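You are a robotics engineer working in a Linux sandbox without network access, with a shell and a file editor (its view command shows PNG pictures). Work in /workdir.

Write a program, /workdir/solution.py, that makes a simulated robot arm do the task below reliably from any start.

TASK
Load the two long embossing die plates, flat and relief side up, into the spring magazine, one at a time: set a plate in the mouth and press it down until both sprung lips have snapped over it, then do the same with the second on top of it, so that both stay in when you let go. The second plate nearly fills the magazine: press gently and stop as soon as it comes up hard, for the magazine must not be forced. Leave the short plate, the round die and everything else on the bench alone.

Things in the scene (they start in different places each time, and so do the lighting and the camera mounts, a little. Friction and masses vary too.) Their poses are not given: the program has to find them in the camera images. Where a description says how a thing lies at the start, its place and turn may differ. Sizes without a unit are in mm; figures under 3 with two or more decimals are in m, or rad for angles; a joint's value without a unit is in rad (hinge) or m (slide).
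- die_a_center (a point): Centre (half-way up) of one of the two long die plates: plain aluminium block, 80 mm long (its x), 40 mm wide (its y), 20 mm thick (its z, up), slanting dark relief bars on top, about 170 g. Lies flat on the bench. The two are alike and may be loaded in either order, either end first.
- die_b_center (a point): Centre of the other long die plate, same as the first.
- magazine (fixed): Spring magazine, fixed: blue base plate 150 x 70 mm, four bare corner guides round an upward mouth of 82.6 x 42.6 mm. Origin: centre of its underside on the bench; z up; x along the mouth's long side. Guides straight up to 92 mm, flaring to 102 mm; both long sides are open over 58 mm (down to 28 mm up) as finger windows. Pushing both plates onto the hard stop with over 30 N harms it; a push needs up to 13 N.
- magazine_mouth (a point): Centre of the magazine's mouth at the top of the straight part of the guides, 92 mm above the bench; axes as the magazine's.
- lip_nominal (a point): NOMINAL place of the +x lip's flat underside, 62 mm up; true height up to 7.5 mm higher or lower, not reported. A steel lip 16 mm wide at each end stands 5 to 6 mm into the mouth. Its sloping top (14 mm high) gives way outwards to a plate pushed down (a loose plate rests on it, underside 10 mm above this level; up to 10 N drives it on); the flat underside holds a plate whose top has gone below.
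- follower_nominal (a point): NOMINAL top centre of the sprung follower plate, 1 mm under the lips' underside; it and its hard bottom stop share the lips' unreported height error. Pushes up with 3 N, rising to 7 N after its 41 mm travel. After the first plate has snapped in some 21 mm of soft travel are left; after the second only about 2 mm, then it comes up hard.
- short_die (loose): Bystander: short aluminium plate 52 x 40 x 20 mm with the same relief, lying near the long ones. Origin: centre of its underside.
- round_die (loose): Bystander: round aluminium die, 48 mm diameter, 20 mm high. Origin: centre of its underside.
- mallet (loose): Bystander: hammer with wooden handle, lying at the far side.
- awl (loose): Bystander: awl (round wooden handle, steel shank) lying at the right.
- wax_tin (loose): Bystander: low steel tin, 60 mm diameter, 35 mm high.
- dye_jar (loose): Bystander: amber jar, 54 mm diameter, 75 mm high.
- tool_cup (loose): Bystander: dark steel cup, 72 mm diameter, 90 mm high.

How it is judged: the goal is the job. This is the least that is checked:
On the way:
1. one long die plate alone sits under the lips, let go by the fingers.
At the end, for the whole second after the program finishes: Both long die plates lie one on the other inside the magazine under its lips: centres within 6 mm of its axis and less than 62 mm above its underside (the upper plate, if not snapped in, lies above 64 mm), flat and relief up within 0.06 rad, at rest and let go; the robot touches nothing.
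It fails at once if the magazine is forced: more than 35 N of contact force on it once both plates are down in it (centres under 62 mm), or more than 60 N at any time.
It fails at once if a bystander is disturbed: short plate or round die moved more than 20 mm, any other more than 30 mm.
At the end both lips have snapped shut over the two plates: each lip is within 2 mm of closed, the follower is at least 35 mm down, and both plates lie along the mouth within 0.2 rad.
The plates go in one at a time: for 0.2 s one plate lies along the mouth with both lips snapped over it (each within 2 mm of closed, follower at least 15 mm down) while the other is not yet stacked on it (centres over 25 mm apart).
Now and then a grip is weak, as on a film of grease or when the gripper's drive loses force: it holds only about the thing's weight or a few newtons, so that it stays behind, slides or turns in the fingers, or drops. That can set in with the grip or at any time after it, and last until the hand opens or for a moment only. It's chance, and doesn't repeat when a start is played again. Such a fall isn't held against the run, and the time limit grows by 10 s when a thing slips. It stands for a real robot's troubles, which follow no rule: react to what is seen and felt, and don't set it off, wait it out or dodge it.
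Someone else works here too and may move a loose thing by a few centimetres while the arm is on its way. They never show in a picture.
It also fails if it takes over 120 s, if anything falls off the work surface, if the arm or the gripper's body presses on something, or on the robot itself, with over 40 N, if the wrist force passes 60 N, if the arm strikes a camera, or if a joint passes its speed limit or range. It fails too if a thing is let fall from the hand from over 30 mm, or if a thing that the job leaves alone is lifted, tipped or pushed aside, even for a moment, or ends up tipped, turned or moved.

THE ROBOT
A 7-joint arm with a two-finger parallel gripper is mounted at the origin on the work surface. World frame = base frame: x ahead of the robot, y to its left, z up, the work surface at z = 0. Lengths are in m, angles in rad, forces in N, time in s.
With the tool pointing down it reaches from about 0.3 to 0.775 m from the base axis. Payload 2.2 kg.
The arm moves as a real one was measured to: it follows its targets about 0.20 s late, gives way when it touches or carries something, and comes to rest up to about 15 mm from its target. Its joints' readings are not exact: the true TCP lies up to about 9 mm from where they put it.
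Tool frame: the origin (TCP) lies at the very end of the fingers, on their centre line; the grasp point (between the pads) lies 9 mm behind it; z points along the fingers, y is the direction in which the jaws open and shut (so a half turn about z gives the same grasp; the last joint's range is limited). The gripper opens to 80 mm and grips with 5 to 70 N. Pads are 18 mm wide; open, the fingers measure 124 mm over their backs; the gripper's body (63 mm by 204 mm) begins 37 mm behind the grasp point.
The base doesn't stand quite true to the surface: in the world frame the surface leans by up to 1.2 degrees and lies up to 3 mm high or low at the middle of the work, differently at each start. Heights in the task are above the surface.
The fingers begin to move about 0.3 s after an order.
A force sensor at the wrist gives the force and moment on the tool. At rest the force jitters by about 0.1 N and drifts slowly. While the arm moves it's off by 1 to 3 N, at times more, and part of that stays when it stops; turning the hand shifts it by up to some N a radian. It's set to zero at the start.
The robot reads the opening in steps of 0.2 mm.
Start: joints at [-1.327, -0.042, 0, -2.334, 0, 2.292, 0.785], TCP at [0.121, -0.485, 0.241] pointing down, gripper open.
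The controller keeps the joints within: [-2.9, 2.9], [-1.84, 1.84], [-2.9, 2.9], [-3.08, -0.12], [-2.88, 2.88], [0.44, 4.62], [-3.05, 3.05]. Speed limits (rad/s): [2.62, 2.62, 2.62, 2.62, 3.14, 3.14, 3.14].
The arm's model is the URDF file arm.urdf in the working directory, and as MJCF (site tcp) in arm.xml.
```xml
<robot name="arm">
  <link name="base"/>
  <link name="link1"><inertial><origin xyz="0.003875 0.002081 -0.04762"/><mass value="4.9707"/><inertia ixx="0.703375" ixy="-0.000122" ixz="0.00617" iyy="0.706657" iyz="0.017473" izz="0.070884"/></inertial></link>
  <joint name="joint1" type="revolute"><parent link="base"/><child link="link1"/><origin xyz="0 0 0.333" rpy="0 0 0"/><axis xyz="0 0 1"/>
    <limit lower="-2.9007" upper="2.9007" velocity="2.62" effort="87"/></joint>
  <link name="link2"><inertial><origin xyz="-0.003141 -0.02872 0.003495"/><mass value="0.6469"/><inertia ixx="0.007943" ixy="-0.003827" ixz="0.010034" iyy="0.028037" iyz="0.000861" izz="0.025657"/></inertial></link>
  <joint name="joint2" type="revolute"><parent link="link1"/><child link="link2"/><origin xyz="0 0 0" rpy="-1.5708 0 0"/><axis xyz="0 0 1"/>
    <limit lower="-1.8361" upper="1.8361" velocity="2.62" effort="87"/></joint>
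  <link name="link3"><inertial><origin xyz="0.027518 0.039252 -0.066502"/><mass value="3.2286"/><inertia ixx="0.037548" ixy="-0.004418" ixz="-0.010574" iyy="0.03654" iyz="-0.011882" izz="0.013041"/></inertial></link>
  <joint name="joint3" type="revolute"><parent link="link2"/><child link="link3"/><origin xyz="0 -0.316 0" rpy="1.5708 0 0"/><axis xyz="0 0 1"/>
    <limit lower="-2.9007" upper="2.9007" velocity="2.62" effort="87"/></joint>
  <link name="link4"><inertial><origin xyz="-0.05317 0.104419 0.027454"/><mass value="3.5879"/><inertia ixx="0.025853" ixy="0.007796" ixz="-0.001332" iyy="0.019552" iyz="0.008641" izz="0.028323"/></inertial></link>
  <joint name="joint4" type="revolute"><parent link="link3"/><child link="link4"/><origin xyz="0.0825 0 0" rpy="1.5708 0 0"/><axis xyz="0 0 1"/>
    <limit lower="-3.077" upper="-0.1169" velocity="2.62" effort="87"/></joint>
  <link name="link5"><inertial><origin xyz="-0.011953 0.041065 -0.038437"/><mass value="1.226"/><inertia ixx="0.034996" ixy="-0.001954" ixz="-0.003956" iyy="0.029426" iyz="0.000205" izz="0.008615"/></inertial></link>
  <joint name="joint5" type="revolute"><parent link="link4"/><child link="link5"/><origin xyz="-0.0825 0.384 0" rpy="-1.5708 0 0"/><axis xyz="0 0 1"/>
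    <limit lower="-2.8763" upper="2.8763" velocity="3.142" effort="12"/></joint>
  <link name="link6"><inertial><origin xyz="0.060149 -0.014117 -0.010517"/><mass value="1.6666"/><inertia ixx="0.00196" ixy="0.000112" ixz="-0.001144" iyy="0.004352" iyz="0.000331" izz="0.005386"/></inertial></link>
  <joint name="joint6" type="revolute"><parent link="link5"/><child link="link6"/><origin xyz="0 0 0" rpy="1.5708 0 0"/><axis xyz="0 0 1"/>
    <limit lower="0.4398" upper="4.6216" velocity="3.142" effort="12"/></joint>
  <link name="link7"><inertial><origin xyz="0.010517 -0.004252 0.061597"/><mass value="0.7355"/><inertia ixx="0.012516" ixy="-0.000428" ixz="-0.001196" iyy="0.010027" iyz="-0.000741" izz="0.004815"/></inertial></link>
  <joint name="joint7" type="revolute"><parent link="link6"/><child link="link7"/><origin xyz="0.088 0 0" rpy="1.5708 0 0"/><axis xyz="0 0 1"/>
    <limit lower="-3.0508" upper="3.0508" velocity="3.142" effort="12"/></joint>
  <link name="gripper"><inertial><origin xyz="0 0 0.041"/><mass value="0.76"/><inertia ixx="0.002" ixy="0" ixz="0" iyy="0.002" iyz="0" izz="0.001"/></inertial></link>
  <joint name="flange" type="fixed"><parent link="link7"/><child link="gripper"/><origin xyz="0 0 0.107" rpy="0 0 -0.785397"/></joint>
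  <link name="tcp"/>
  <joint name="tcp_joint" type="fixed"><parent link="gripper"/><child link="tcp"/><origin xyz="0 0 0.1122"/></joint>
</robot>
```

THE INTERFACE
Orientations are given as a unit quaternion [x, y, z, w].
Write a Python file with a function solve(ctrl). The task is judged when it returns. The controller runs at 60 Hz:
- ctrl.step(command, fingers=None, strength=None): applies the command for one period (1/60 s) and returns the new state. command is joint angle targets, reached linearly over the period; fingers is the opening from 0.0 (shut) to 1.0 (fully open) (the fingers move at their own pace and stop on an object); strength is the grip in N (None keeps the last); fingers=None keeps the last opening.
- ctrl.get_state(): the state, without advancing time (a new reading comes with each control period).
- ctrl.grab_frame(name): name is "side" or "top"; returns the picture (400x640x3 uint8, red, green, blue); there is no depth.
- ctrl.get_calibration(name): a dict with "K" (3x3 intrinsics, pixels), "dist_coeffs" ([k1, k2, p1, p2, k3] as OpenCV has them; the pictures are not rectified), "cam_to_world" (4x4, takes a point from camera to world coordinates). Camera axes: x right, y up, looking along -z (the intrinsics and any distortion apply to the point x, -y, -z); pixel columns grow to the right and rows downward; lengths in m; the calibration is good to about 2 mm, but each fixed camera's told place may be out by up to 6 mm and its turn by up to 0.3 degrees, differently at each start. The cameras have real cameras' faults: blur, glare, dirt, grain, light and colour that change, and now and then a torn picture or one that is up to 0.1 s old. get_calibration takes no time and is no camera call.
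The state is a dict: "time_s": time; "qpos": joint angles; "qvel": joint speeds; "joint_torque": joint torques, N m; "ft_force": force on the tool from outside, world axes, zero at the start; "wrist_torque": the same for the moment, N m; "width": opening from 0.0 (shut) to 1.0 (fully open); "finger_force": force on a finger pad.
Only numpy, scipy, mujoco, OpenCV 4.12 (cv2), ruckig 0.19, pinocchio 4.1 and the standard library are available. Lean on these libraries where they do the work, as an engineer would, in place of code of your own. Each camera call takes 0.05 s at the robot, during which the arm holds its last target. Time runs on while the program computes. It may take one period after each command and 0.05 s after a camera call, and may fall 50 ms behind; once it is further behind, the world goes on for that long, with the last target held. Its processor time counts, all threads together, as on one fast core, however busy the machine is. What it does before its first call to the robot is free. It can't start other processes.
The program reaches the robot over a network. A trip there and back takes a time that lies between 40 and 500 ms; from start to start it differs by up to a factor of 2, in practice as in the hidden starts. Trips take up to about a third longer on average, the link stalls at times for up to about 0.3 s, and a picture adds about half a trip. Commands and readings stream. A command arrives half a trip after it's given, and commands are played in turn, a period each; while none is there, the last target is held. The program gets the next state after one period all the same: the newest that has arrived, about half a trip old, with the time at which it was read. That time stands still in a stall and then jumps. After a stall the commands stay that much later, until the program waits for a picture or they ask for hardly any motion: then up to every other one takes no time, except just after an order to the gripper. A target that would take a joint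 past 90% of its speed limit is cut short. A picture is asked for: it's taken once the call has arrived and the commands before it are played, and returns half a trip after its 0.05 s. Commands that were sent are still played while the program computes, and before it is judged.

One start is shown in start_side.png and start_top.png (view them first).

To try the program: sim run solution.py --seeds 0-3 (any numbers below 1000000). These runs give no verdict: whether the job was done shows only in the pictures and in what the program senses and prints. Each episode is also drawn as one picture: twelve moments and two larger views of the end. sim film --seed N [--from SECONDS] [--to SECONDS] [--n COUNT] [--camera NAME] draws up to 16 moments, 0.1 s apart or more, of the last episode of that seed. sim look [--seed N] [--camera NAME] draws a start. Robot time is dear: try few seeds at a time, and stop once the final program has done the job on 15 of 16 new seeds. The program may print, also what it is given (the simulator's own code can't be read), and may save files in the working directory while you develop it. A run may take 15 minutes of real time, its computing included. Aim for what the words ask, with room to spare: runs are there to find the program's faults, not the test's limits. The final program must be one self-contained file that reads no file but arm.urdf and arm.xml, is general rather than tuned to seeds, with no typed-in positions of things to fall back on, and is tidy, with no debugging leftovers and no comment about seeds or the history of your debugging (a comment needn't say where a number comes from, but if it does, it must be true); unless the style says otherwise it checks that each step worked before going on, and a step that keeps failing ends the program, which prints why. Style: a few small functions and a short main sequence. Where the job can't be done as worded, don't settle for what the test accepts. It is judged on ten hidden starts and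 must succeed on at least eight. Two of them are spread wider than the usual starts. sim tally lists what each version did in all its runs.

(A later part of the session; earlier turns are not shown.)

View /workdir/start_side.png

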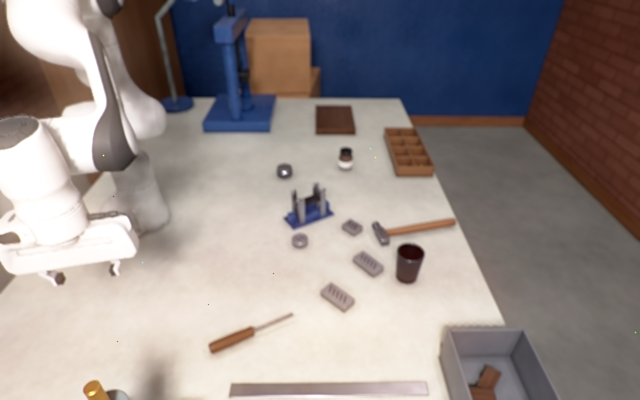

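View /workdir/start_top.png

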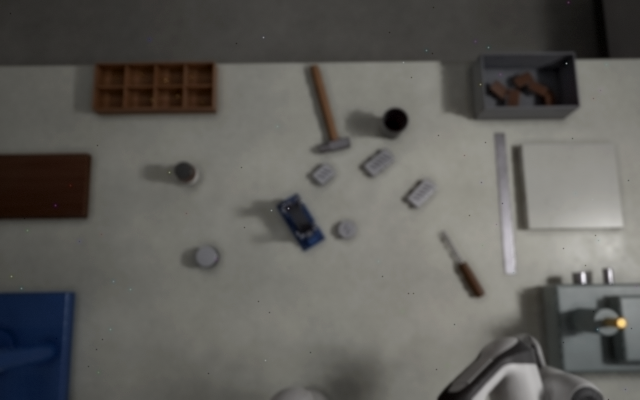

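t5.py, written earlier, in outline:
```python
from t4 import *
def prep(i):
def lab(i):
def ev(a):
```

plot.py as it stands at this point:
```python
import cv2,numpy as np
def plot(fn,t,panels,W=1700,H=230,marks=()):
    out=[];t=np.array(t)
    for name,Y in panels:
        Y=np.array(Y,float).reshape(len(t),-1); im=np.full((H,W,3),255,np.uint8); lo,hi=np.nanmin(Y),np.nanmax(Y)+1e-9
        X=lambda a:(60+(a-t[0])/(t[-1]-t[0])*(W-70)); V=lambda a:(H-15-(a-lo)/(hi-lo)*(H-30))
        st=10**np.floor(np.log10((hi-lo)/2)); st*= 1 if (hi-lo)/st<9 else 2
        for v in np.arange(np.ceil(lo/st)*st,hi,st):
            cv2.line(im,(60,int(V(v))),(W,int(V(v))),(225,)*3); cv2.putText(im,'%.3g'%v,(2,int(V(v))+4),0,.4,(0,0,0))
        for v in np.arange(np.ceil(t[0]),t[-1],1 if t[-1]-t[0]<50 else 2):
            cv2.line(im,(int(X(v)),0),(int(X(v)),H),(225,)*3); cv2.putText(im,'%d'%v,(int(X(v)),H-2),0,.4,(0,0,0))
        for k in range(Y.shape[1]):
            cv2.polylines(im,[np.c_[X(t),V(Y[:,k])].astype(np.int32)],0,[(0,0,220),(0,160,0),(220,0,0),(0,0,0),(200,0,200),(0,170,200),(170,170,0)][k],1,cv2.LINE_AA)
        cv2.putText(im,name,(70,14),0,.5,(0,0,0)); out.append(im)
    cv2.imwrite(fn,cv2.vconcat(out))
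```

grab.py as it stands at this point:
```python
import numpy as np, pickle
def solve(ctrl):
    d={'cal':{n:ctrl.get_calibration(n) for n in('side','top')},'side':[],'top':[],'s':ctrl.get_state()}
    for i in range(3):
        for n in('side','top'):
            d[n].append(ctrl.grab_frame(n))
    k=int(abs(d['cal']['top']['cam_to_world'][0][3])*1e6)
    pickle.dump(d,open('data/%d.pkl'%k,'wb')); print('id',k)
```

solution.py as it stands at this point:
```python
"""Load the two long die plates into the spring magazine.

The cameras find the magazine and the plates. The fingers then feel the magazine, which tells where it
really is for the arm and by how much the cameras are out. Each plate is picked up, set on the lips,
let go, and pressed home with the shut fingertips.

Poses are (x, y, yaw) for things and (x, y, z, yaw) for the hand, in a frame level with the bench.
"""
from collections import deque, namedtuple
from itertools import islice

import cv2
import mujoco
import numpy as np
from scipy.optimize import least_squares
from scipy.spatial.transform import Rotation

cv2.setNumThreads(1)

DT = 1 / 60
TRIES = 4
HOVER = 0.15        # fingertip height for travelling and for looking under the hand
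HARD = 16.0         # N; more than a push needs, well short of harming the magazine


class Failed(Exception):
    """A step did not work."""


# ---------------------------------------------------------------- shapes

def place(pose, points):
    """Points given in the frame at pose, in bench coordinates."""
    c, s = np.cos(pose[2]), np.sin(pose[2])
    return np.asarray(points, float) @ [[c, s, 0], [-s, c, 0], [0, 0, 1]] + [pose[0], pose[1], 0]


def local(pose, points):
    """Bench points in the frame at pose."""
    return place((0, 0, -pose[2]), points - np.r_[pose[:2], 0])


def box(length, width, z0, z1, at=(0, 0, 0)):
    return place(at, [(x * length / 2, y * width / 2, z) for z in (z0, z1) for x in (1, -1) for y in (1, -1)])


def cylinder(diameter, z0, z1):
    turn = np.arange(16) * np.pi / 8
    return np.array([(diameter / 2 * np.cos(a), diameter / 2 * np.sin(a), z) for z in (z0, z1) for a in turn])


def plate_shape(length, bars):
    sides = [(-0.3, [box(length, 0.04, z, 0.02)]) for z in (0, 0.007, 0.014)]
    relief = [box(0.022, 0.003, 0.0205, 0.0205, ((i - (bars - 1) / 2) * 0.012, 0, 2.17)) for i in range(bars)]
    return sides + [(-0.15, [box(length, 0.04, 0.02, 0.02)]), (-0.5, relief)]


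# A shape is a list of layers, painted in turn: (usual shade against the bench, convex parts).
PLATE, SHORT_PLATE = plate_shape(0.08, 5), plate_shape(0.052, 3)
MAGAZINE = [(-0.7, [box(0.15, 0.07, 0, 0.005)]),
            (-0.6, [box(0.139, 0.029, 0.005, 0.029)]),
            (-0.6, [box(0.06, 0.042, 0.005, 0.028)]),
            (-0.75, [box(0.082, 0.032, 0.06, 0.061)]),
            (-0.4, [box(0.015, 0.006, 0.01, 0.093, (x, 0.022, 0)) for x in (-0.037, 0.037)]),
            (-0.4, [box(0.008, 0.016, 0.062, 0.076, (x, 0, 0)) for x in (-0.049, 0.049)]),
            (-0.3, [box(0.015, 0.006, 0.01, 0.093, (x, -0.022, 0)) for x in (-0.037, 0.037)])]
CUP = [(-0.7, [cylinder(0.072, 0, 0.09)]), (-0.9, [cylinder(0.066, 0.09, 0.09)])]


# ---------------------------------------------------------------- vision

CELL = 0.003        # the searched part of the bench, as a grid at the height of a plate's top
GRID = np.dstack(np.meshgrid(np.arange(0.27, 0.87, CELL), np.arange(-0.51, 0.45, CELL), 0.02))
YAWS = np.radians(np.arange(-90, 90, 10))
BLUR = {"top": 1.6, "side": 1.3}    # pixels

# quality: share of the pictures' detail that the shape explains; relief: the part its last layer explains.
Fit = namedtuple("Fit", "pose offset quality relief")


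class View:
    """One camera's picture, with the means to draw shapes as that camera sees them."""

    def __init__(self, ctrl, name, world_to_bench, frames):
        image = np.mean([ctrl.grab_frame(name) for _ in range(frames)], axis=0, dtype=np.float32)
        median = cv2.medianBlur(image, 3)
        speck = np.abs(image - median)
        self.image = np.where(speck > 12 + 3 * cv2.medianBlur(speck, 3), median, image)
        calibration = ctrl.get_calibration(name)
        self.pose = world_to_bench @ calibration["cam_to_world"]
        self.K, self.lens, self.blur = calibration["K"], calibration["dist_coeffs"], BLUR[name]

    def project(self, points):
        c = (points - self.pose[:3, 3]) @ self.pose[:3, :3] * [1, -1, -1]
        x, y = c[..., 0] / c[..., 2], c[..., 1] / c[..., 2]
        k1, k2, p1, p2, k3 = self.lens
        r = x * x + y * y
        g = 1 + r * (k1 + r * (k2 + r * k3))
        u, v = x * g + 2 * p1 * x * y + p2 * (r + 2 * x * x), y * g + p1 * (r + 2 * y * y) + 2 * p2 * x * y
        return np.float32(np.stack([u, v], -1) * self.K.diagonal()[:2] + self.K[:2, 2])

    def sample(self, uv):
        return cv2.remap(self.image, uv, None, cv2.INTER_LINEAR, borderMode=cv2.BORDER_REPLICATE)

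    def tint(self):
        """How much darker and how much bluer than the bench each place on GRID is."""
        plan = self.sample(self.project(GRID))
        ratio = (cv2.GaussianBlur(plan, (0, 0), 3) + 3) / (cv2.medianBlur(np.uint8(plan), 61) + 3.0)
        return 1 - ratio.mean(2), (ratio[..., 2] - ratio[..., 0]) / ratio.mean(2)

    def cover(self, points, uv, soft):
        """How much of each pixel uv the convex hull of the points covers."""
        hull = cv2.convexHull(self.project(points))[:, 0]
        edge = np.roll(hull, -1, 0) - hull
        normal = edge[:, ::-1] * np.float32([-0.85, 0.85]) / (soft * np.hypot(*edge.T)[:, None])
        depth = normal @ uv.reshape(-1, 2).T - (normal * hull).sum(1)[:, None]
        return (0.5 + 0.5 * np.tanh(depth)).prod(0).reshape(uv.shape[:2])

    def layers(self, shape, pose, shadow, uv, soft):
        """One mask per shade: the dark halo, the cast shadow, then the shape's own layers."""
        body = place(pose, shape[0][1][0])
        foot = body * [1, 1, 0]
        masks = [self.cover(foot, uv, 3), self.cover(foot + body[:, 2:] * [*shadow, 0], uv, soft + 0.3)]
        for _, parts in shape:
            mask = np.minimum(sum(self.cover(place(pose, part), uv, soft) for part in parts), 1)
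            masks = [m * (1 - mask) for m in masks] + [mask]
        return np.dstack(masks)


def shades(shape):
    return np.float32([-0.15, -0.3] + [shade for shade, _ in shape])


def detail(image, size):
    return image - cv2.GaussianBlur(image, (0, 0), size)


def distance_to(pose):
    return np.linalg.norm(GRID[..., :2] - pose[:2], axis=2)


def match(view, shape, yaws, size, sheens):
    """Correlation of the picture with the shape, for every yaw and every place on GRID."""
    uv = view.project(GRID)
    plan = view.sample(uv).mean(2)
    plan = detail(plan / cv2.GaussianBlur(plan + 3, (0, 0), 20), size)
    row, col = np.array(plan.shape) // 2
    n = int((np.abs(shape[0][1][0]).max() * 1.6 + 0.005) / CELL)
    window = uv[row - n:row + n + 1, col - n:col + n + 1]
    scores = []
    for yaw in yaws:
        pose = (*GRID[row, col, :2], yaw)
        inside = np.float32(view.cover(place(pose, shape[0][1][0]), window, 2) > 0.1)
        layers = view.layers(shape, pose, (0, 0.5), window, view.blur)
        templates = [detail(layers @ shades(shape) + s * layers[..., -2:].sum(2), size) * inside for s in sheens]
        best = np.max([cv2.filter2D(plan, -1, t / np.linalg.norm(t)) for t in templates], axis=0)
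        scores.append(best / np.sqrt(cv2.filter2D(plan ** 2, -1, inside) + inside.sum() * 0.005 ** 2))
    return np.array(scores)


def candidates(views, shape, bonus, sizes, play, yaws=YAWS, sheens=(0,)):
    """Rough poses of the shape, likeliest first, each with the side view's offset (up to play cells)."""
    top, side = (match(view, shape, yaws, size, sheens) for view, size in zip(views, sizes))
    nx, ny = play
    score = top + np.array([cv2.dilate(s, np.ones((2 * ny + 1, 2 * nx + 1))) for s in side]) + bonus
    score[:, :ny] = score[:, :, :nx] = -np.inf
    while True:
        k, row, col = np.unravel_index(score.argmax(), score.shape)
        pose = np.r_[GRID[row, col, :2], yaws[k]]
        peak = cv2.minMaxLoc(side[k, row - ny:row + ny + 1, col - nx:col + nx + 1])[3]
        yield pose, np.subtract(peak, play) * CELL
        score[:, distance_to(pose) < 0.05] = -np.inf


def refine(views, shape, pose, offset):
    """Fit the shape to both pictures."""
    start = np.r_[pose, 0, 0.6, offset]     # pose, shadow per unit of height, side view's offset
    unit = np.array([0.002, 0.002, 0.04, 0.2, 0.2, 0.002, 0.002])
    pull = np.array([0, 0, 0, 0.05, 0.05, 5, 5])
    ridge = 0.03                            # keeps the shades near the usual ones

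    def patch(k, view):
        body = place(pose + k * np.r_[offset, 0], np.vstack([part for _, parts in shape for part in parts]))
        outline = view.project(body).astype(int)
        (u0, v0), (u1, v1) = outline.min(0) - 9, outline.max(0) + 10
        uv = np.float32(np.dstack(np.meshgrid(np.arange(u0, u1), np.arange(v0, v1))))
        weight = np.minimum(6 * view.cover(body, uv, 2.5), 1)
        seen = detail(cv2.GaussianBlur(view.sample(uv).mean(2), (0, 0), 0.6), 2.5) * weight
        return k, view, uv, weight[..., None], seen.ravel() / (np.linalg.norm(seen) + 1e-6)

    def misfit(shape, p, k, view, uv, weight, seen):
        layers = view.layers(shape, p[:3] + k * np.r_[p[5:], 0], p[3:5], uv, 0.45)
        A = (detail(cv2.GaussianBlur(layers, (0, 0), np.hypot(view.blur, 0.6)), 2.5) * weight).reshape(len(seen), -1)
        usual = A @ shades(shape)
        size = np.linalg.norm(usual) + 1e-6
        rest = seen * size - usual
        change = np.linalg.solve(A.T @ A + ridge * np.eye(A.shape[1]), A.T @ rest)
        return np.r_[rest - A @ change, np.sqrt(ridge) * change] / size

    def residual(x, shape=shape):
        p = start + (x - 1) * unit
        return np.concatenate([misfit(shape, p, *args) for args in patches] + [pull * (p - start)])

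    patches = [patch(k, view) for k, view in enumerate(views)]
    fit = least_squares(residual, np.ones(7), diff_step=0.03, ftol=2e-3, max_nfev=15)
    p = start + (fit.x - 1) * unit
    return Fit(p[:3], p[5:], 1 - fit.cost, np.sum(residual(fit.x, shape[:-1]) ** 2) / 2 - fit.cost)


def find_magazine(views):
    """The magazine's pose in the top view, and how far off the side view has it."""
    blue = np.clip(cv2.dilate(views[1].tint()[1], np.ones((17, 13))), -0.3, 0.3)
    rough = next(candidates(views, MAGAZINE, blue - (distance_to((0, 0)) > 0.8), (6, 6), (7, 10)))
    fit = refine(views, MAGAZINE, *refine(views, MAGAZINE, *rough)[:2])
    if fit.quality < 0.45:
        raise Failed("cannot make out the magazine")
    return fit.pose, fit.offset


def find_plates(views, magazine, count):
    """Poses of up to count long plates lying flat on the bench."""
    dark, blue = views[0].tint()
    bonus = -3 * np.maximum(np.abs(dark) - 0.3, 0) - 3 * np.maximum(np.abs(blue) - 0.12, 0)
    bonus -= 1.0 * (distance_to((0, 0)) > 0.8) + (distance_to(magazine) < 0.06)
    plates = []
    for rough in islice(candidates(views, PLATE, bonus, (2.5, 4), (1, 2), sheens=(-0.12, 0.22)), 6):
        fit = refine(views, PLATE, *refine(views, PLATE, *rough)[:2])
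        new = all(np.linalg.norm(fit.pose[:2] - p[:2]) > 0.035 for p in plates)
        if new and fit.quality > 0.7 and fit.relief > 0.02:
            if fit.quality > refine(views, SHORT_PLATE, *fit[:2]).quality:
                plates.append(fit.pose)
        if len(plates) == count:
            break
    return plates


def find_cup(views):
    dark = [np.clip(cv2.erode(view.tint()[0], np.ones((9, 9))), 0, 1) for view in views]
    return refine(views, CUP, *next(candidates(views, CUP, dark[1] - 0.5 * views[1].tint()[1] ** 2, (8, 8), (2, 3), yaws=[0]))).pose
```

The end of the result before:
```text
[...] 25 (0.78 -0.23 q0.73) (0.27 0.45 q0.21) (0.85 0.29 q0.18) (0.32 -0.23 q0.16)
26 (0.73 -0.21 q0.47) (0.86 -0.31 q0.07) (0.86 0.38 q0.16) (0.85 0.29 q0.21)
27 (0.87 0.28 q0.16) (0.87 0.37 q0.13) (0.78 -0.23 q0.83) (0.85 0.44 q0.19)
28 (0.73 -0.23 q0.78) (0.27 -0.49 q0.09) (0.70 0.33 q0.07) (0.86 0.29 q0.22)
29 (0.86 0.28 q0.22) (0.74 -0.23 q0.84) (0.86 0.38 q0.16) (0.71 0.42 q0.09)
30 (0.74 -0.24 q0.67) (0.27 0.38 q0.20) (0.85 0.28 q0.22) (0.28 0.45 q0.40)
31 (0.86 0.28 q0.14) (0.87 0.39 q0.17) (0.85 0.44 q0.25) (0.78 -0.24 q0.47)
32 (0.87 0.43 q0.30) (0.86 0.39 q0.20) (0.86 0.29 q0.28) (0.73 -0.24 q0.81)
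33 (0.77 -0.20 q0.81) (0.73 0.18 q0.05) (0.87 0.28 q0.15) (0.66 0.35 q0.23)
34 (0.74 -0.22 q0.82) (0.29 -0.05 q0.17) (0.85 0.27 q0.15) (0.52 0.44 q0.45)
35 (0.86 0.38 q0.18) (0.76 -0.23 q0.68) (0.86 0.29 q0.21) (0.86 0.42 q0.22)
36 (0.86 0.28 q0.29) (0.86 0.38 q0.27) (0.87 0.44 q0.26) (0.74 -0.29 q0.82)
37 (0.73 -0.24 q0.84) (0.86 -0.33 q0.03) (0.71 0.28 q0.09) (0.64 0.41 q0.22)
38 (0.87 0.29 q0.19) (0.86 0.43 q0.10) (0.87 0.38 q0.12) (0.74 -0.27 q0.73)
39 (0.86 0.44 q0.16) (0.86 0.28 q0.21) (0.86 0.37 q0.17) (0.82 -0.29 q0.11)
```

```bash
cd /workdir; cat > t7.py <<'E'
from t5 import *
PRE=pickle.load(open('pre.pkl','rb'))
def one(i):
    V,m=PRE[i];cups=[]
    b=V[0].tint()[0]+V[1].tint()[0]-2.*(distance_to(m)<.1)-2*(distance_to((0,0))>.87)
    for r in islice(candidates(V,CUP,b,(8,8),(2,3),yaws=[0]),2):
        f=refine(V,CUP,*r);g=refine(V,CUP,f.pose,np.zeros(2));cups.append('(%.3f %.3f | %.3f %.3f q%.2f %s| %.3f %.3f q%.2f)'%(*r[0][:2],*f.pose[:2],f.quality,(f.offset*1e3).round(),*g.pose[:2],g.quality))
    return cups
if __name__=='__main__':
    for i,x in enumerate(Pool(4).map(one,range(40))):print(i,*x)
E
OMP_NUM_THREADS=1 python3 t7.py
```

```text
0 (0.810 -0.216 | 0.802 -0.206 q0.82 [1. 2.]| 0.802 -0.206 q0.68) (0.675 0.360 | 0.691 0.371 q0.21 [ -6. -11.]| 0.689 0.372 q0.15)
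1 (0.732 -0.219 | 0.722 -0.211 q0.81 [-1. -1.]| 0.723 -0.211 q0.78) (0.669 0.345 | 0.665 0.348 q0.14 [-8. -2.]| 0.665 0.348 q0.09)
2 (0.795 -0.240 | 0.783 -0.231 q0.81 [-0.  2.]| 0.784 -0.231 q0.75) (0.798 -0.144 | 0.803 -0.142 q0.14 [9. 6.]| 0.804 -0.139 q0.16)
3 (0.786 -0.297 | 0.777 -0.286 q0.45 [ 11. -14.]| 0.777 -0.287 q0.73) (0.786 -0.195 | 0.789 -0.191 q0.16 [17.  4.]| 0.791 -0.188 q0.19)
4 (0.780 -0.240 | 0.767 -0.231 q0.83 [ 3. -0.]| 0.767 -0.231 q0.72) (0.672 0.396 | 0.686 0.412 q0.20 [-11. -14.]| 0.685 0.412 q0.19)
5 (0.753 -0.237 | 0.742 -0.228 q0.71 [4. 2.]| 0.742 -0.228 q0.68) (0.789 -0.162 | 0.784 -0.156 q0.28 [-5. -1.]| 0.783 -0.155 q0.24)
6 (0.753 -0.255 | 0.742 -0.242 q0.84 [-1. -5.]| 0.742 -0.242 q0.79) (0.630 0.390 | 0.634 0.398 q0.19 [ -0. -11.]| 0.634 0.398 q0.19)
7 (0.795 -0.225 | 0.784 -0.216 q0.83 [2. 3.]| 0.784 -0.216 q0.65) (0.624 0.318 | 0.637 0.330 q0.20 [  1. -10.]| 0.636 0.330 q0.13)
8 (0.759 -0.321 | 0.771 -0.318 q0.21 [-19.   5.]| 0.766 -0.320 q0.08) (0.690 0.390 | 0.704 0.400 q0.23 [-15. -12.]| 0.702 0.400 q0.19)
9 (0.741 -0.276 | 0.730 -0.264 q0.45 [ 19. -11.]| 0.731 -0.265 q0.66) (0.765 -0.186 | 0.777 -0.186 q0.12 [-16.   6.]| 0.781 -0.184 q0.09)
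10 (0.726 -0.225 | 0.717 -0.216 q0.84 [ 4. -0.]| 0.718 -0.217 q0.71) (0.657 0.360 | 0.673 0.367 q0.22 [-3. -5.]| 0.671 0.368 q0.14)
11 (0.732 -0.222 | 0.723 -0.212 q0.47 [16. -7.]| 0.724 -0.213 q0.63) (0.741 -0.132 | 0.754 -0.132 q0.17 [ -9. -14.]| 0.756 -0.128 q0.15)
12 (0.765 -0.273 | 0.770 -0.276 q0.33 [-14.  15.]| 0.781 -0.274 q0.44) (0.690 0.393 | 0.694 0.389 q0.12 [-8.  8.]| 0.694 0.388 q0.16)
13 (0.813 -0.201 | 0.803 -0.192 q0.76 [-1.  0.]| 0.804 -0.193 q0.72) (0.663 0.369 | 0.662 0.372 q0.11 [19. -7.]| 0.659 0.372 q0.07)
14 (0.792 -0.246 | 0.779 -0.235 q0.44 [ 16. -28.]| 0.780 -0.236 q0.67) (0.795 -0.195 | 0.781 -0.192 q0.15 [ 12. -10.]| 0.778 -0.192 q0.13)
15 (0.729 -0.240 | 0.719 -0.231 q0.45 [ 17. -10.]| 0.720 -0.232 q0.68) (0.615 0.405 | 0.611 0.420 q0.32 [  5. -16.]| 0.611 0.421 q0.27)
16 (0.780 -0.252 | 0.769 -0.240 q0.71 [ 3. -0.]| 0.770 -0.241 q0.67) (0.618 0.375 | 0.618 0.380 q0.20 [4. 1.]| 0.617 0.383 q0.16)
17 (0.753 -0.255 | 0.741 -0.245 q0.83 [2. 6.]| 0.742 -0.245 q0.70) (0.642 0.378 | 0.654 0.385 q0.16 [-5. -2.]| 0.653 0.387 q0.16)
18 (0.795 -0.252 | 0.781 -0.239 q0.74 [ 6. -6.]| 0.782 -0.240 q0.69) (0.822 -0.162 | 0.813 -0.156 q0.26 [  3. -10.]| 0.814 -0.154 q0.20)
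19 (0.780 -0.225 | 0.768 -0.215 q0.83 [1. 2.]| 0.768 -0.215 q0.71) (0.777 -0.135 | 0.778 -0.136 q0.12 [ 2. -3.]| 0.778 -0.136 q0.11)
20 (0.768 -0.216 | 0.760 -0.208 q0.47 [29.  1.]| 0.761 -0.208 q0.74) (0.765 -0.114 | 0.773 -0.112 q0.18 [ 3. 18.]| 0.773 -0.111 q0.18)
21 (0.795 -0.279 | 0.782 -0.267 q0.60 [ 3. -8.]| 0.783 -0.268 q0.68) (0.663 0.345 | 0.683 0.349 q0.22 [ -4. -10.]| 0.672 0.352 q0.14)
22 (0.789 -0.234 | 0.774 -0.224 q0.82 [3. 1.]| 0.775 -0.225 q0.72) (0.654 0.357 | 0.658 0.364 q0.13 [-2. -2.]| 0.659 0.365 q0.13)
23 (0.807 -0.231 | 0.795 -0.221 q0.82 [5. 1.]| 0.795 -0.222 q0.67) (0.663 0.348 | 0.684 0.353 q0.23 [-1. -9.]| 0.683 0.353 q0.14)
24 (0.804 -0.282 | 0.792 -0.269 q0.60 [ 5. -4.]| 0.793 -0.270 q0.63) (0.612 0.390 | 0.622 0.398 q0.32 [-5. -3.]| 0.623 0.400 q0.19)
25 (0.795 -0.240 | 0.783 -0.230 q0.73 [ 2. -1.]| 0.784 -0.231 q0.69) (0.627 0.369 | 0.626 0.378 q0.19 [-3. -4.]| 0.625 0.380 q0.14)
26 (0.744 -0.222 | 0.735 -0.213 q0.69 [1. 0.]| 0.735 -0.214 q0.67) (0.753 -0.132 | 0.759 -0.135 q0.16 [ 8. 15.]| 0.766 -0.134 q0.27)
27 (0.786 -0.240 | 0.776 -0.229 q0.83 [-1. -4.]| 0.776 -0.230 q0.73) (0.678 0.381 | 0.690 0.388 q0.15 [-12. -15.]| 0.689 0.389 q0.15)
28 (0.744 -0.243 | 0.735 -0.234 q0.78 [-3.  4.]| 0.735 -0.234 q0.70) (0.405 -0.435 | 0.394 -0.411 q0.16 [  2. -11.]| 0.391 -0.409 q0.19)
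29 (0.750 -0.240 | 0.739 -0.230 q0.84 [-1.  0.]| 0.740 -0.231 q0.64) (0.591 0.384 | 0.609 0.392 q0.31 [-7. -2.]| 0.605 0.393 q0.23)
30 (0.750 -0.258 | 0.739 -0.244 q0.67 [ 5. -5.]| 0.740 -0.246 q0.68) (0.666 0.354 | 0.661 0.360 q0.19 [  8. -10.]| 0.661 0.362 q0.17)
31 (0.792 -0.255 | 0.780 -0.243 q0.47 [ 11. -40.]| 0.780 -0.243 q0.63) (0.789 -0.156 | 0.788 -0.152 q0.09 [  2. -19.]| 0.791 -0.149 q0.10)
32 (0.744 -0.255 | 0.733 -0.243 q0.81 [ 1. -2.]| 0.733 -0.243 q0.69) (0.615 0.351 | 0.627 0.358 q0.29 [-4. -1.]| 0.627 0.360 q0.18)
33 (0.777 -0.210 | 0.767 -0.202 q0.81 [-2.  3.]| 0.767 -0.202 q0.70) (0.642 0.339 | 0.656 0.347 q0.35 [-13.  -4.]| 0.655 0.349 q0.16)
34 (0.750 -0.225 | 0.741 -0.216 q0.82 [-2. -0.]| 0.742 -0.217 q0.73) (0.678 0.363 | 0.687 0.371 q0.14 [ -9. -11.]| 0.686 0.371 q0.12)
35 (0.768 -0.243 | 0.757 -0.233 q0.68 [-2.  4.]| 0.758 -0.234 q0.68) (0.780 -0.147 | 0.790 -0.146 q0.24 [-19. -32.]| 0.790 -0.144 q0.17)
36 (0.756 -0.306 | 0.745 -0.291 q0.82 [ 2. -4.]| 0.746 -0.291 q0.75) (0.762 -0.213 | 0.765 -0.212 q0.12 [11. -3.]| 0.769 -0.212 q0.09)
37 (0.738 -0.249 | 0.730 -0.240 q0.75 [1. 4.]| 0.730 -0.240 q0.66) (0.624 0.396 | 0.634 0.407 q0.18 [-7. -9.]| 0.634 0.407 q0.20)
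38 (0.747 -0.288 | 0.736 -0.273 q0.73 [ 2. -8.]| 0.737 -0.274 q0.74) (0.780 -0.207 | 0.792 -0.211 q0.12 [-24.  18.]| 0.794 -0.210 q0.06)
39 (0.810 -0.288 | 0.803 -0.278 q0.41 [ 20. -11.]| 0.803 -0.279 q0.60) (0.624 0.369 | 0.638 0.380 q0.19 [-6. -9.]| 0.636 0.380 q0.19)
```

```bash
cd /workdir; python3 - <<'E'
s=open('solution.py').read()
a=s.index("    for rough in islice(")
s=s[:a]+'''    for rough in islice(candidates(views, PLATE, bonus, (2.5, 4), (2, 3), sheens=(-0.12, 0.22)), 6):
        fit = refine(views, PLATE, *refine(views, PLATE, *rough)[:2])
        new = all(np.linalg.norm(fit.pose[:2] - p[:2]) > 0.035 for p in plates)
        if new and fit.quality > 0.6 and fit.relief > 0.02 and np.linalg.norm(fit.offset) < 0.018:
            if fit.quality > refine(views, SHORT_PLATE, *fit[:2]).quality + 0.05:
                plates.append(fit.pose)
        if len(plates) == count:
            break
    return plates


def find_cup(views, magazine):
    bonus = sum(view.tint()[0] for view in views) - 2.0 * ((distance_to(magazine) < 0.1) | (distance_to((0, 0)) > 0.87))
    pose, _ = next(candidates(views, CUP, bonus, (8, 8), (2, 3), yaws=[0]))
    return refine(views, CUP, pose, np.zeros(2)).pose


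def displacement(before, after, plate):
    """How far the plate has moved between two pictures of one camera, and how alike it looks."""
    def patch(view, margin):
        x, y = np.meshgrid(np.arange(-46 - margin, 47 + margin), np.arange(-26 - margin, 27 + margin))
        uv = view.project(place(plate, np.dstack([x, y, np.full(x.shape, 20)]) / 1000))
        return detail(cv2.GaussianBlur(view.sample(uv).mean(2), (0, 0), 1.5), 7)

    scores = cv2.matchTemplate(patch(after, 35)[15:-15, 15:-15], patch(before, 15)[15:-15, 15:-15], cv2.TM_CCOEFF_NORMED)
    _, likeness, _, at = cv2.minMaxLoc(scores)
    return np.hypot(*np.subtract(at, 20)) / 1000, likeness


# ---------------------------------------------------------------- arm

# The drives behave like springs at the joints and at the flange, with dry friction (fitted to logged moves).
JOINT_SPRINGS = np.diag([40.0, 30, 50, 25, 35, 25, 10])
FLANGE_SPRINGS = np.diag([400.0, 400, 400, 15, 15, 15])
FRICTION = np.array([0.65, 0.85, 0.4, 0.85, 0.3, 0.55, 0.37])
FRICTION_BIAS = np.array([-0.1, -0.85, 0, 0.15, 0, 0.05, 0])
FLANGE = 0.1122     # behind the TCP
SENSOR = 0.2192     # behind the TCP; the point about which the wrist moment is given


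def pointing_down(yaw):
    return Rotation.from_euler("xz", [np.pi, yaw])


class Arm:
    """Moves the hand, pointing down, in the bench frame, making up for friction and give."""

    def __init__(self, ctrl):
        self.ctrl, self.state = ctrl, ctrl.get_state()
        self.model = mujoco.MjModel.from_xml_path("arm.xml")
        self.data = mujoco.MjData(self.model)
        self.q = np.array(self.state["qpos"])
        self.world_to_bench = self.level()
        self.goal = self.where()
        self.home = self.goal.copy()
        self.goals = deque([self.goal], maxlen=50)
        self.wrenches = deque([np.zeros(6)], maxlen=12)
        self.zero, self.trim = np.zeros(6), np.zeros(6)
        self.heading = np.zeros(7)      # -1..1: the way each joint last turned
        self.load = 0.0                 # upward contact force, smoothed
        self.feeling = False

    def level(self):
        """Find the base's lean from the torques that hold the arm up, and lean the model by as much."""
        def holding(gravity):
            self.model.opt.gravity[:], self.data.qpos[:] = gravity, self.q
            mujoco.mj_forward(self.model, self.data)
            return self.data.qfrc_bias.copy()

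        unknowns = np.column_stack([holding((1, 0, 0)), holding((0, 1, 0)), self.kinematics(self.q)[2][3:5].T])
        gx, gy = np.linalg.lstsq(unknowns, self.state["joint_torque"] - holding((0, 0, -9.81)), rcond=None)[0][:2]
        lean = Rotation.from_rotvec(np.array([-gy, gx, 0]) / 9.81)
        middle = np.r_[GRID[..., :2].mean((0, 1)), 0]
        transform = np.eye(4)
        transform[:3, :3], transform[:3, 3] = lean.as_matrix(), middle - lean.apply(middle)
        self.model.body_pos[1] = transform[:3] @ np.r_[self.model.body_pos[1], 1]
        self.model.body_quat[1] = lean.as_quat(scalar_first=True)
        return transform

    def kinematics(self, q):
        """The TCP's position, rotation matrix and Jacobian."""
        self.data.qpos[:] = q
        mujoco.mj_kinematics(self.model, self.data)
        mujoco.mj_comPos(self.model, self.data)
        jacobian = np.zeros((6, 7))
        mujoco.mj_jacSite(self.model, self.data, jacobian[:3], jacobian[3:], 0)
        return self.data.site_xpos[0].copy(), self.data.site_xmat[0].reshape(3, 3).copy(), jacobian

    def error(self, q, goal):
        """Shift and turn from the hand at q to the goal, and the Jacobian."""
        position, rotation, jacobian = self.kinematics(q)
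        turn = pointing_down(goal[3]) * Rotation.from_matrix(rotation.T)
        return np.r_[goal[:3] - position, turn.as_rotvec()], jacobian

    def where(self):
        position, rotation, _ = self.kinematics(self.state["qpos"])
        return np.r_[position, np.arctan2(rotation[1, 0], rotation[0, 0])]

    def opening(self):
        return 0.08 * self.state["width"]

    def wrench(self):
        """Contact force and moment since the last tare."""
        return np.mean(list(self.wrenches)[-4:], axis=0) - self.zero

    def tare(self):
        self.zero = np.mean(self.wrenches, axis=0)

    def step(self, goal, **gripper):
        """One control period towards goal."""
        self.goal = np.array(goal, float)
        self.goals.append(self.goal)
        force = self.wrench()[:3] if self.feeling else np.zeros(3)
        self.load += 0.12 * (max(force[2], 0) - self.load)
        if np.linalg.norm(force) < 2:   # integrate the part of the error that lag cannot explain
            on_time = np.clip(self.where(), np.min(self.goals, axis=0), np.max(self.goals, axis=0))
            self.trim = np.clip(self.trim + 1.2 * DT * self.error(self.state["qpos"], on_time)[0], -0.02, 0.02)

        error, J = self.error(self.q, self.goal)
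        inverse = np.linalg.pinv(J)
        untwist = -0.1 * self.q * [0, 0, 1, 0, 1, 0, 0]
        turn = inverse @ (error + self.trim - J @ untwist) + untwist
        self.q = self.q + turn
        self.heading = np.clip(self.heading + turn / 0.002, -1, 1)

        Jf = np.vstack([J[:3] + np.cross(J[3:].T, [0, 0, FLANGE]).T, J[3:]])
        give = np.linalg.inv(JOINT_SPRINGS + Jf.T @ FLANGE_SPRINGS @ Jf)
        bend = give @ J[2] * self.load  # undone, but for its straight upward part
        command = self.q + give @ (FRICTION * self.heading + FRICTION_BIAS) - bend + inverse[:, 2] * (J[2] @ bend)
        self.state = self.ctrl.step(command + 0.1 * turn / DT, **gripper)
        self.wrenches.append(np.r_[self.state["ft_force"], self.state["wrist_torque"]])

    def wait(self, seconds, until=lambda: False):
        for _ in range(int(seconds / DT)):
            if until():
                return True
            self.step(self.goal)
        return False

    def move(self, goal, speed=0.3, check=lambda: None):
        """A smooth straight move at the given mean speed."""
        start, way = self.goal, np.asarray(goal) - self.goal
        length = max(np.linalg.norm(way[:3]), 0.25 * abs(way[3]))
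        steps = int(max(length / speed, 3.0 * np.sqrt(length), 0.2) / DT)
        for u in np.arange(1, steps + 1) / steps:
            self.step(start + way * u ** 3 * (10 - 15 * u + 6 * u * u))
            check()

    def settle(self, tolerance=0.001):
        def there():
            error = self.error(self.state["qpos"], self.goal)[0] * [1, 1, 0.5, 0.1, 0.1, 0.1]
            return np.linalg.norm(error) < tolerance and np.abs(self.state["qvel"]).max() < 0.02
        self.wait(1.5, there)

    def rise(self, height, **options):
        self.feeling = False
        self.move(np.r_[self.goal[:2], height, self.goal[3]], **options)

    def feel(self, way, speed, limit, until=lambda: False):
        """Creep by way until the force against it passes limit. Returns whether it did."""
        self.feeling = True
        start, length = self.goal, np.linalg.norm(way)
        direction = np.asarray(way) / length
        for t in np.arange(DT, length / speed + 0.6, DT):
            self.step(start + np.r_[direction * min(speed * t, length), 0])
            if -self.wrench()[:3] @ direction > limit:
                return True
            if until():
                break
        return False

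    def lower(self, height, speed, limit, **options):
        return self.feel((0, 0, height - self.goal[2]), speed, limit, **options)

    def fingers(self, opening, strength=None):
        self.step(self.goal, fingers=opening / 0.08, strength=strength)

    def spread(self, opening):
        self.fingers(opening)
        if not self.wait(2.5, lambda: abs(self.opening() - opening) < 0.003):
            raise Failed("the fingers are blocked")

    def clamp(self, strength):
        """Shut the fingers until they stop. Returns the opening."""
        start, recent = self.opening(), deque(maxlen=15)
        self.fingers(0, strength)

        def stopped():
            recent.append((self.state["time_s"], self.opening()))
            duration, travel = np.subtract(recent[-1], recent[0])
            return self.opening() < start - 0.002 and duration > 0.15 and travel > -0.0005
        self.wait(2.5, stopped)
        return self.opening()


def hand_over(pose, height):
    """The hand pose over a thing, turned whichever way suits the last joint."""
    easy = np.arctan2(pose[1], pose[0]) + 0.3
    return np.r_[pose[:2], height, easy + (pose[2] - easy + np.pi / 2) % np.pi - np.pi / 2]


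# ---------------------------------------------------------------- task

def look(arm):
    if np.linalg.norm(arm.goal - arm.home) > 0.01:
        arm.move(arm.home)
    return [View(arm.ctrl, name, arm.world_to_bench, 2) for name in ("top", "side")]


def feel_magazine(arm, seen):
    """Touch both edges of the finger windows, then pinch the follower. Returns the magazine's pose."""
    above = hand_over(seen, 0.122)
    along = np.array([np.cos(above[3]), np.sin(above[3]), 0])
    arm.fingers(0.046)
    arm.move(above)
    arm.settle(0.003)
    arm.tare()
    if arm.lower(0.082, 0.04, 4):
        raise Failed("the fingers landed on the magazine's guides")
    edges = []
    for way in (along, -along):
        if not arm.feel(0.065 * way, 0.025, 3):
            raise Failed("no guide where the magazine was seen")
        edges.append(arm.where())
        arm.move(np.r_[edges[-1][:3] - 0.015 * way, above[3]])
    print("edges", edges, np.linalg.norm((edges[0] - edges[1])[:2]))
    centre = np.mean(edges, axis=0)
    arm.fingers(0.078)
    arm.move(np.r_[centre[:3], above[3]])
    arm.spread(0.078)
    arm.lower(0.047, 0.04, 4)
    width = arm.clamp(20)
    print("follower", width, arm.where(), arm.wrench())
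    if not 0.02 < width < 0.044:
        raise Failed("no follower where the magazine was seen")
    shift = arm.where()[:3] - centre[:3]
    centre = centre[:3] + shift - along * (shift @ along)
    arm.fingers(0.056)
    arm.move(np.r_[centre[:2], arm.goal[2], above[3]])
    arm.spread(0.056)
    arm.rise(HOVER)
    return np.r_[centre[:2], above[3]]


def pick(arm):
    """Grip the plate under the hand and lift it. Returns the fingertips' height over its underside, the bench height."""
    arm.tare()
    arm.lower(0.04, 0.09, 6)
    arm.lower(-0.02, 0.025, 3)
    bench = arm.where()[2]
    print("bench", arm.where(), arm.goal)
    if abs(bench) > 0.012:
        raise Failed("the fingers landed on something")
    arm.rise(bench + 0.003)
    width = arm.clamp(50)
    print("grip", width, arm.where(), arm.wrench())
    if abs(width - 0.04) > 0.003:
        raise Failed("missed the plate")
    return arm.where()[2]


def set_in_mouth(arm, magazine, floor):
    def held():
        if arm.opening() < 0.035:
            raise Failed("the plate slipped out of the fingers")

    arm.rise(floor + 0.125, check=held)
    above = hand_over(magazine, floor + 0.125)
    arm.move(above, speed=0.25, check=held)
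    above[2] = floor + 0.115
    arm.move(above)
    arm.settle()
    held()
    arm.tare()
    arm.lower(floor + 0.06, 0.025, 6)
    print("seat", arm.where() - above, arm.where()[2] - floor, arm.wrench())
    if arm.where()[2] - floor > 0.086:
        raise Failed("the plate caught on the guides")
    arm.move(np.r_[above[:2], arm.where()[2], above[3]])
    arm.spread(0.056)
    arm.move(np.r_[magazine[:2], arm.goal[2] + 0.028, above[3]])


def press(arm, floor):
    arm.spread(0)
    arm.tare()
    hard = arm.lower(floor + 0.005, 0.018, HARD, until=lambda: arm.where()[2] < floor + 0.047)
    print("press", hard, arm.where(), arm.where()[2] - floor, arm.wrench())
    arm.rise(floor + 0.08)
    arm.settle(0.003)
    arm.lower(floor + 0.04, 0.02, 2)
    print("top", arm.where()[2] - floor)
    arm.rise(HOVER)


def solve(ctrl):
    arm = Arm(ctrl)
    views = look(arm)
    seen, offset = find_magazine(views)
    views[1].pose[:2, 3] -= offset
    plates = find_plates(views, seen, 2)
    magazine = feel_magazine(arm, seen)
    shift = np.r_[(magazine - seen)[:2], 0]
    print("shift", shift, offset, plates)
    for k in range(2):
        for attempt in range(3):
            arm.fingers(0.056)
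            arm.move(hand_over(plates[0] + shift, HOVER))
            arm.settle()
            side = View(ctrl, "side", arm.world_to_bench, 1)
            side.pose = views[1].pose
            d = displacement(views[1], side, plates[0])
            print("moved", d)
            if d[0] < 0.003 and d[1] > 0.5:
                break
            views = look(arm)
            views[1].pose[:2, 3] -= offset
            plates = find_plates(views, seen, 2 - k)
            print(plates)
        floor = pick(arm)
        plates.pop(0)
        set_in_mouth(arm, magazine, floor)
        press(arm, floor - 0.003)
'''
open('solution.py','w').write(s)
E
cat > mkdev.py <<'E'
s=open('solution.py').read()+'''

import pickle as _pk, builtins as _b
np.set_printoptions(precision=4,suppress=True,linewidth=200)
_solve=solve;_L=[];_F=[];_A=[]
_step=Arm.step
def _s(self,goal,**k):
    _step(self,goal,**k);_A[:]=[self];_L.append((self.state,self.goal,self.trim,self.q,self.zero,self.load))
Arm.step=_s
def print(*a): _b.print('[%.1f]'%(_A[0].state['time_s'] if _A else 0),*a)
class _C:
    def __init__(s,c):s.c=c;s.cmd=[]
    def __getattr__(s,n):return getattr(s.c,n)
    def step(s,q,**k):s.cmd.append(q);return s.c.step(q,**k)
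    def grab_frame(s,n):f=s.c.grab_frame(n);_F.append((len(_L),n,f));return f
'''+(open('hooks.py').read() if __import__('os').path.exists('hooks.py') else '')+'''
def solve(ctrl):
    c=_C(ctrl);cal={n:ctrl.get_calibration(n) for n in('top','side')};s0=ctrl.get_state();k=int(abs(cal['top']['cam_to_world'][0][3])*1e6);print('log',k)
    try:_solve(c)
    finally:_pk.dump((_L,_F,cal,c.cmd,s0),open('logs/%d.pkl'%k,'wb'))
'''
open('dev.py','w').write(s)
E
cat > pl.py <<'E'
import sys,pickle;from solution import *;from plot import plot
L,F,cal,cmd,s0=pickle.load(open('logs/%s.pkl'%sys.argv[1],'rb'))
class C:
    def get_state(s):return s0
A=Arm(C());t0,t1=(map(float,sys.argv[2:4]) if len(sys.argv)>2 else (0,999))
L=[l for l in L if t0<l[0]['time_s']<t1];t=[l[0]['time_s'] for l in L]
E=np.array([-A.error(l[0]['qpos'],l[1])[0] for l in L]);G=np.array([l[1] for l in L])
plot('p.png',t,[('z goal, meas mm',np.c_[G[:,2],G[:,2]+E[:,2]].clip(-1,.16)*1e3),('err mm',(E[:,:3]*1e3).clip(-8,8)),('rot err',E[:,3:].clip(-.03,.03)),('trim',np.array([l[2] for l in L])*1e3),('F',[l[0]['ft_force']-l[4][:3] for l in L]),('T',[l[0]['wrist_torque']-l[4][3:] for l in L]),('w, finger F',[[l[0]['width']*80,l[0]['finger_force']] for l in L])],W=1900)
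E
mkdir -p logs; python3 mkdev.py; sim run dev.py --seeds 3
```

```text
seed 3: ran (83.54 s, 2.86 s of it while the program computed)
  peaks (forces smoothed over 0.04 s; joint_speed as a share of its limit): {'wrist_N': 22.34, 'joint_speed': 0.65}; upsets: ['die_a was moved 25 mm at 4.5 s']
  printed:
    [0.0] log 276801
    [12.2] edges [array([0.5808, 0.053 , 0.0821, 0.098 ]), array([0.5419, 0.0497, 0.0831, 0.0996])] 0.03908810608826206
    [15.9] follower 0.035652173913043476 [0.5624 0.0547 0.0464 0.1043] [ 0.6014  0.729   0.0992  0.2663 -0.0389  0.0474]
    [17.7] shift [0.0047 0.0041 0.    ] [ 0.0027 -0.0099] [array([ 0.4377, -0.2509,  1.3071]), array([ 0.5616, -0.2328, -0.7712])]
    [20.9] moved (np.float64(0.024041630560342614), 0.9653415083885193)
    [23.9] [array([ 0.4249, -0.2293,  1.3097]), array([ 0.5616, -0.2327, -0.771 ])]
    [30.5] moved (np.float64(0.0), 0.9955841302871704)
    [34.8] bench [ 0.4291 -0.2251  0.0013  1.3101] [ 0.4296 -0.2252 -0.0112  1.3097]
    [36.2] grip 0.03947826086956521 [ 0.4304 -0.2255  0.0055  1.3099] [-0.0426  0.1098  0.6016  0.0338 -0.0508  0.0142]
    [43.5] seat [ 0.001  -0.0001 -0.0486  0.0038] 0.06640759013508686 [ 0.4704  0.3429  3.1369  0.0062 -0.1228  0.0785]
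    [49.7] press False [0.5609 0.0548 0.0494 0.097 ] 0.0468944826482143 [-0.1956 -0.0382  3.6171  0.0051  0.0687 -0.0032]
    [52.6] top 0.055716503443940885
    [56.6] moved (np.float64(0.0), 0.9895509481430054)
    [61.0] bench [ 0.5656 -0.2289  0.002  -0.772 ] [ 0.5663 -0.2286 -0.0117 -0.771 ]
    [62.5] grip 0.03947826086956521 [ 0.5674 -0.2291  0.0065 -0.7696] [-0.1755  0.2939  0.7355  0.0004  0.0558  0.0048]
    [69.7] seat [ 0.      0.0002 -0.05    0.0002] 0.06504659174008444 [-1.5729 -0.361   3.7595 -0.0319  0.3249  0.0152]
    [76.8] press True [0.5619 0.0548 0.0563 0.0958] 0.05283721286864826 [-4.528  -0.8204 16.0139 -0.2021  0.9143 -0.0121]
    [81.0] top 0.05390643351724783
seed 3 drawn, picture: /workdir/pics/film_42_3.png
1 run
```

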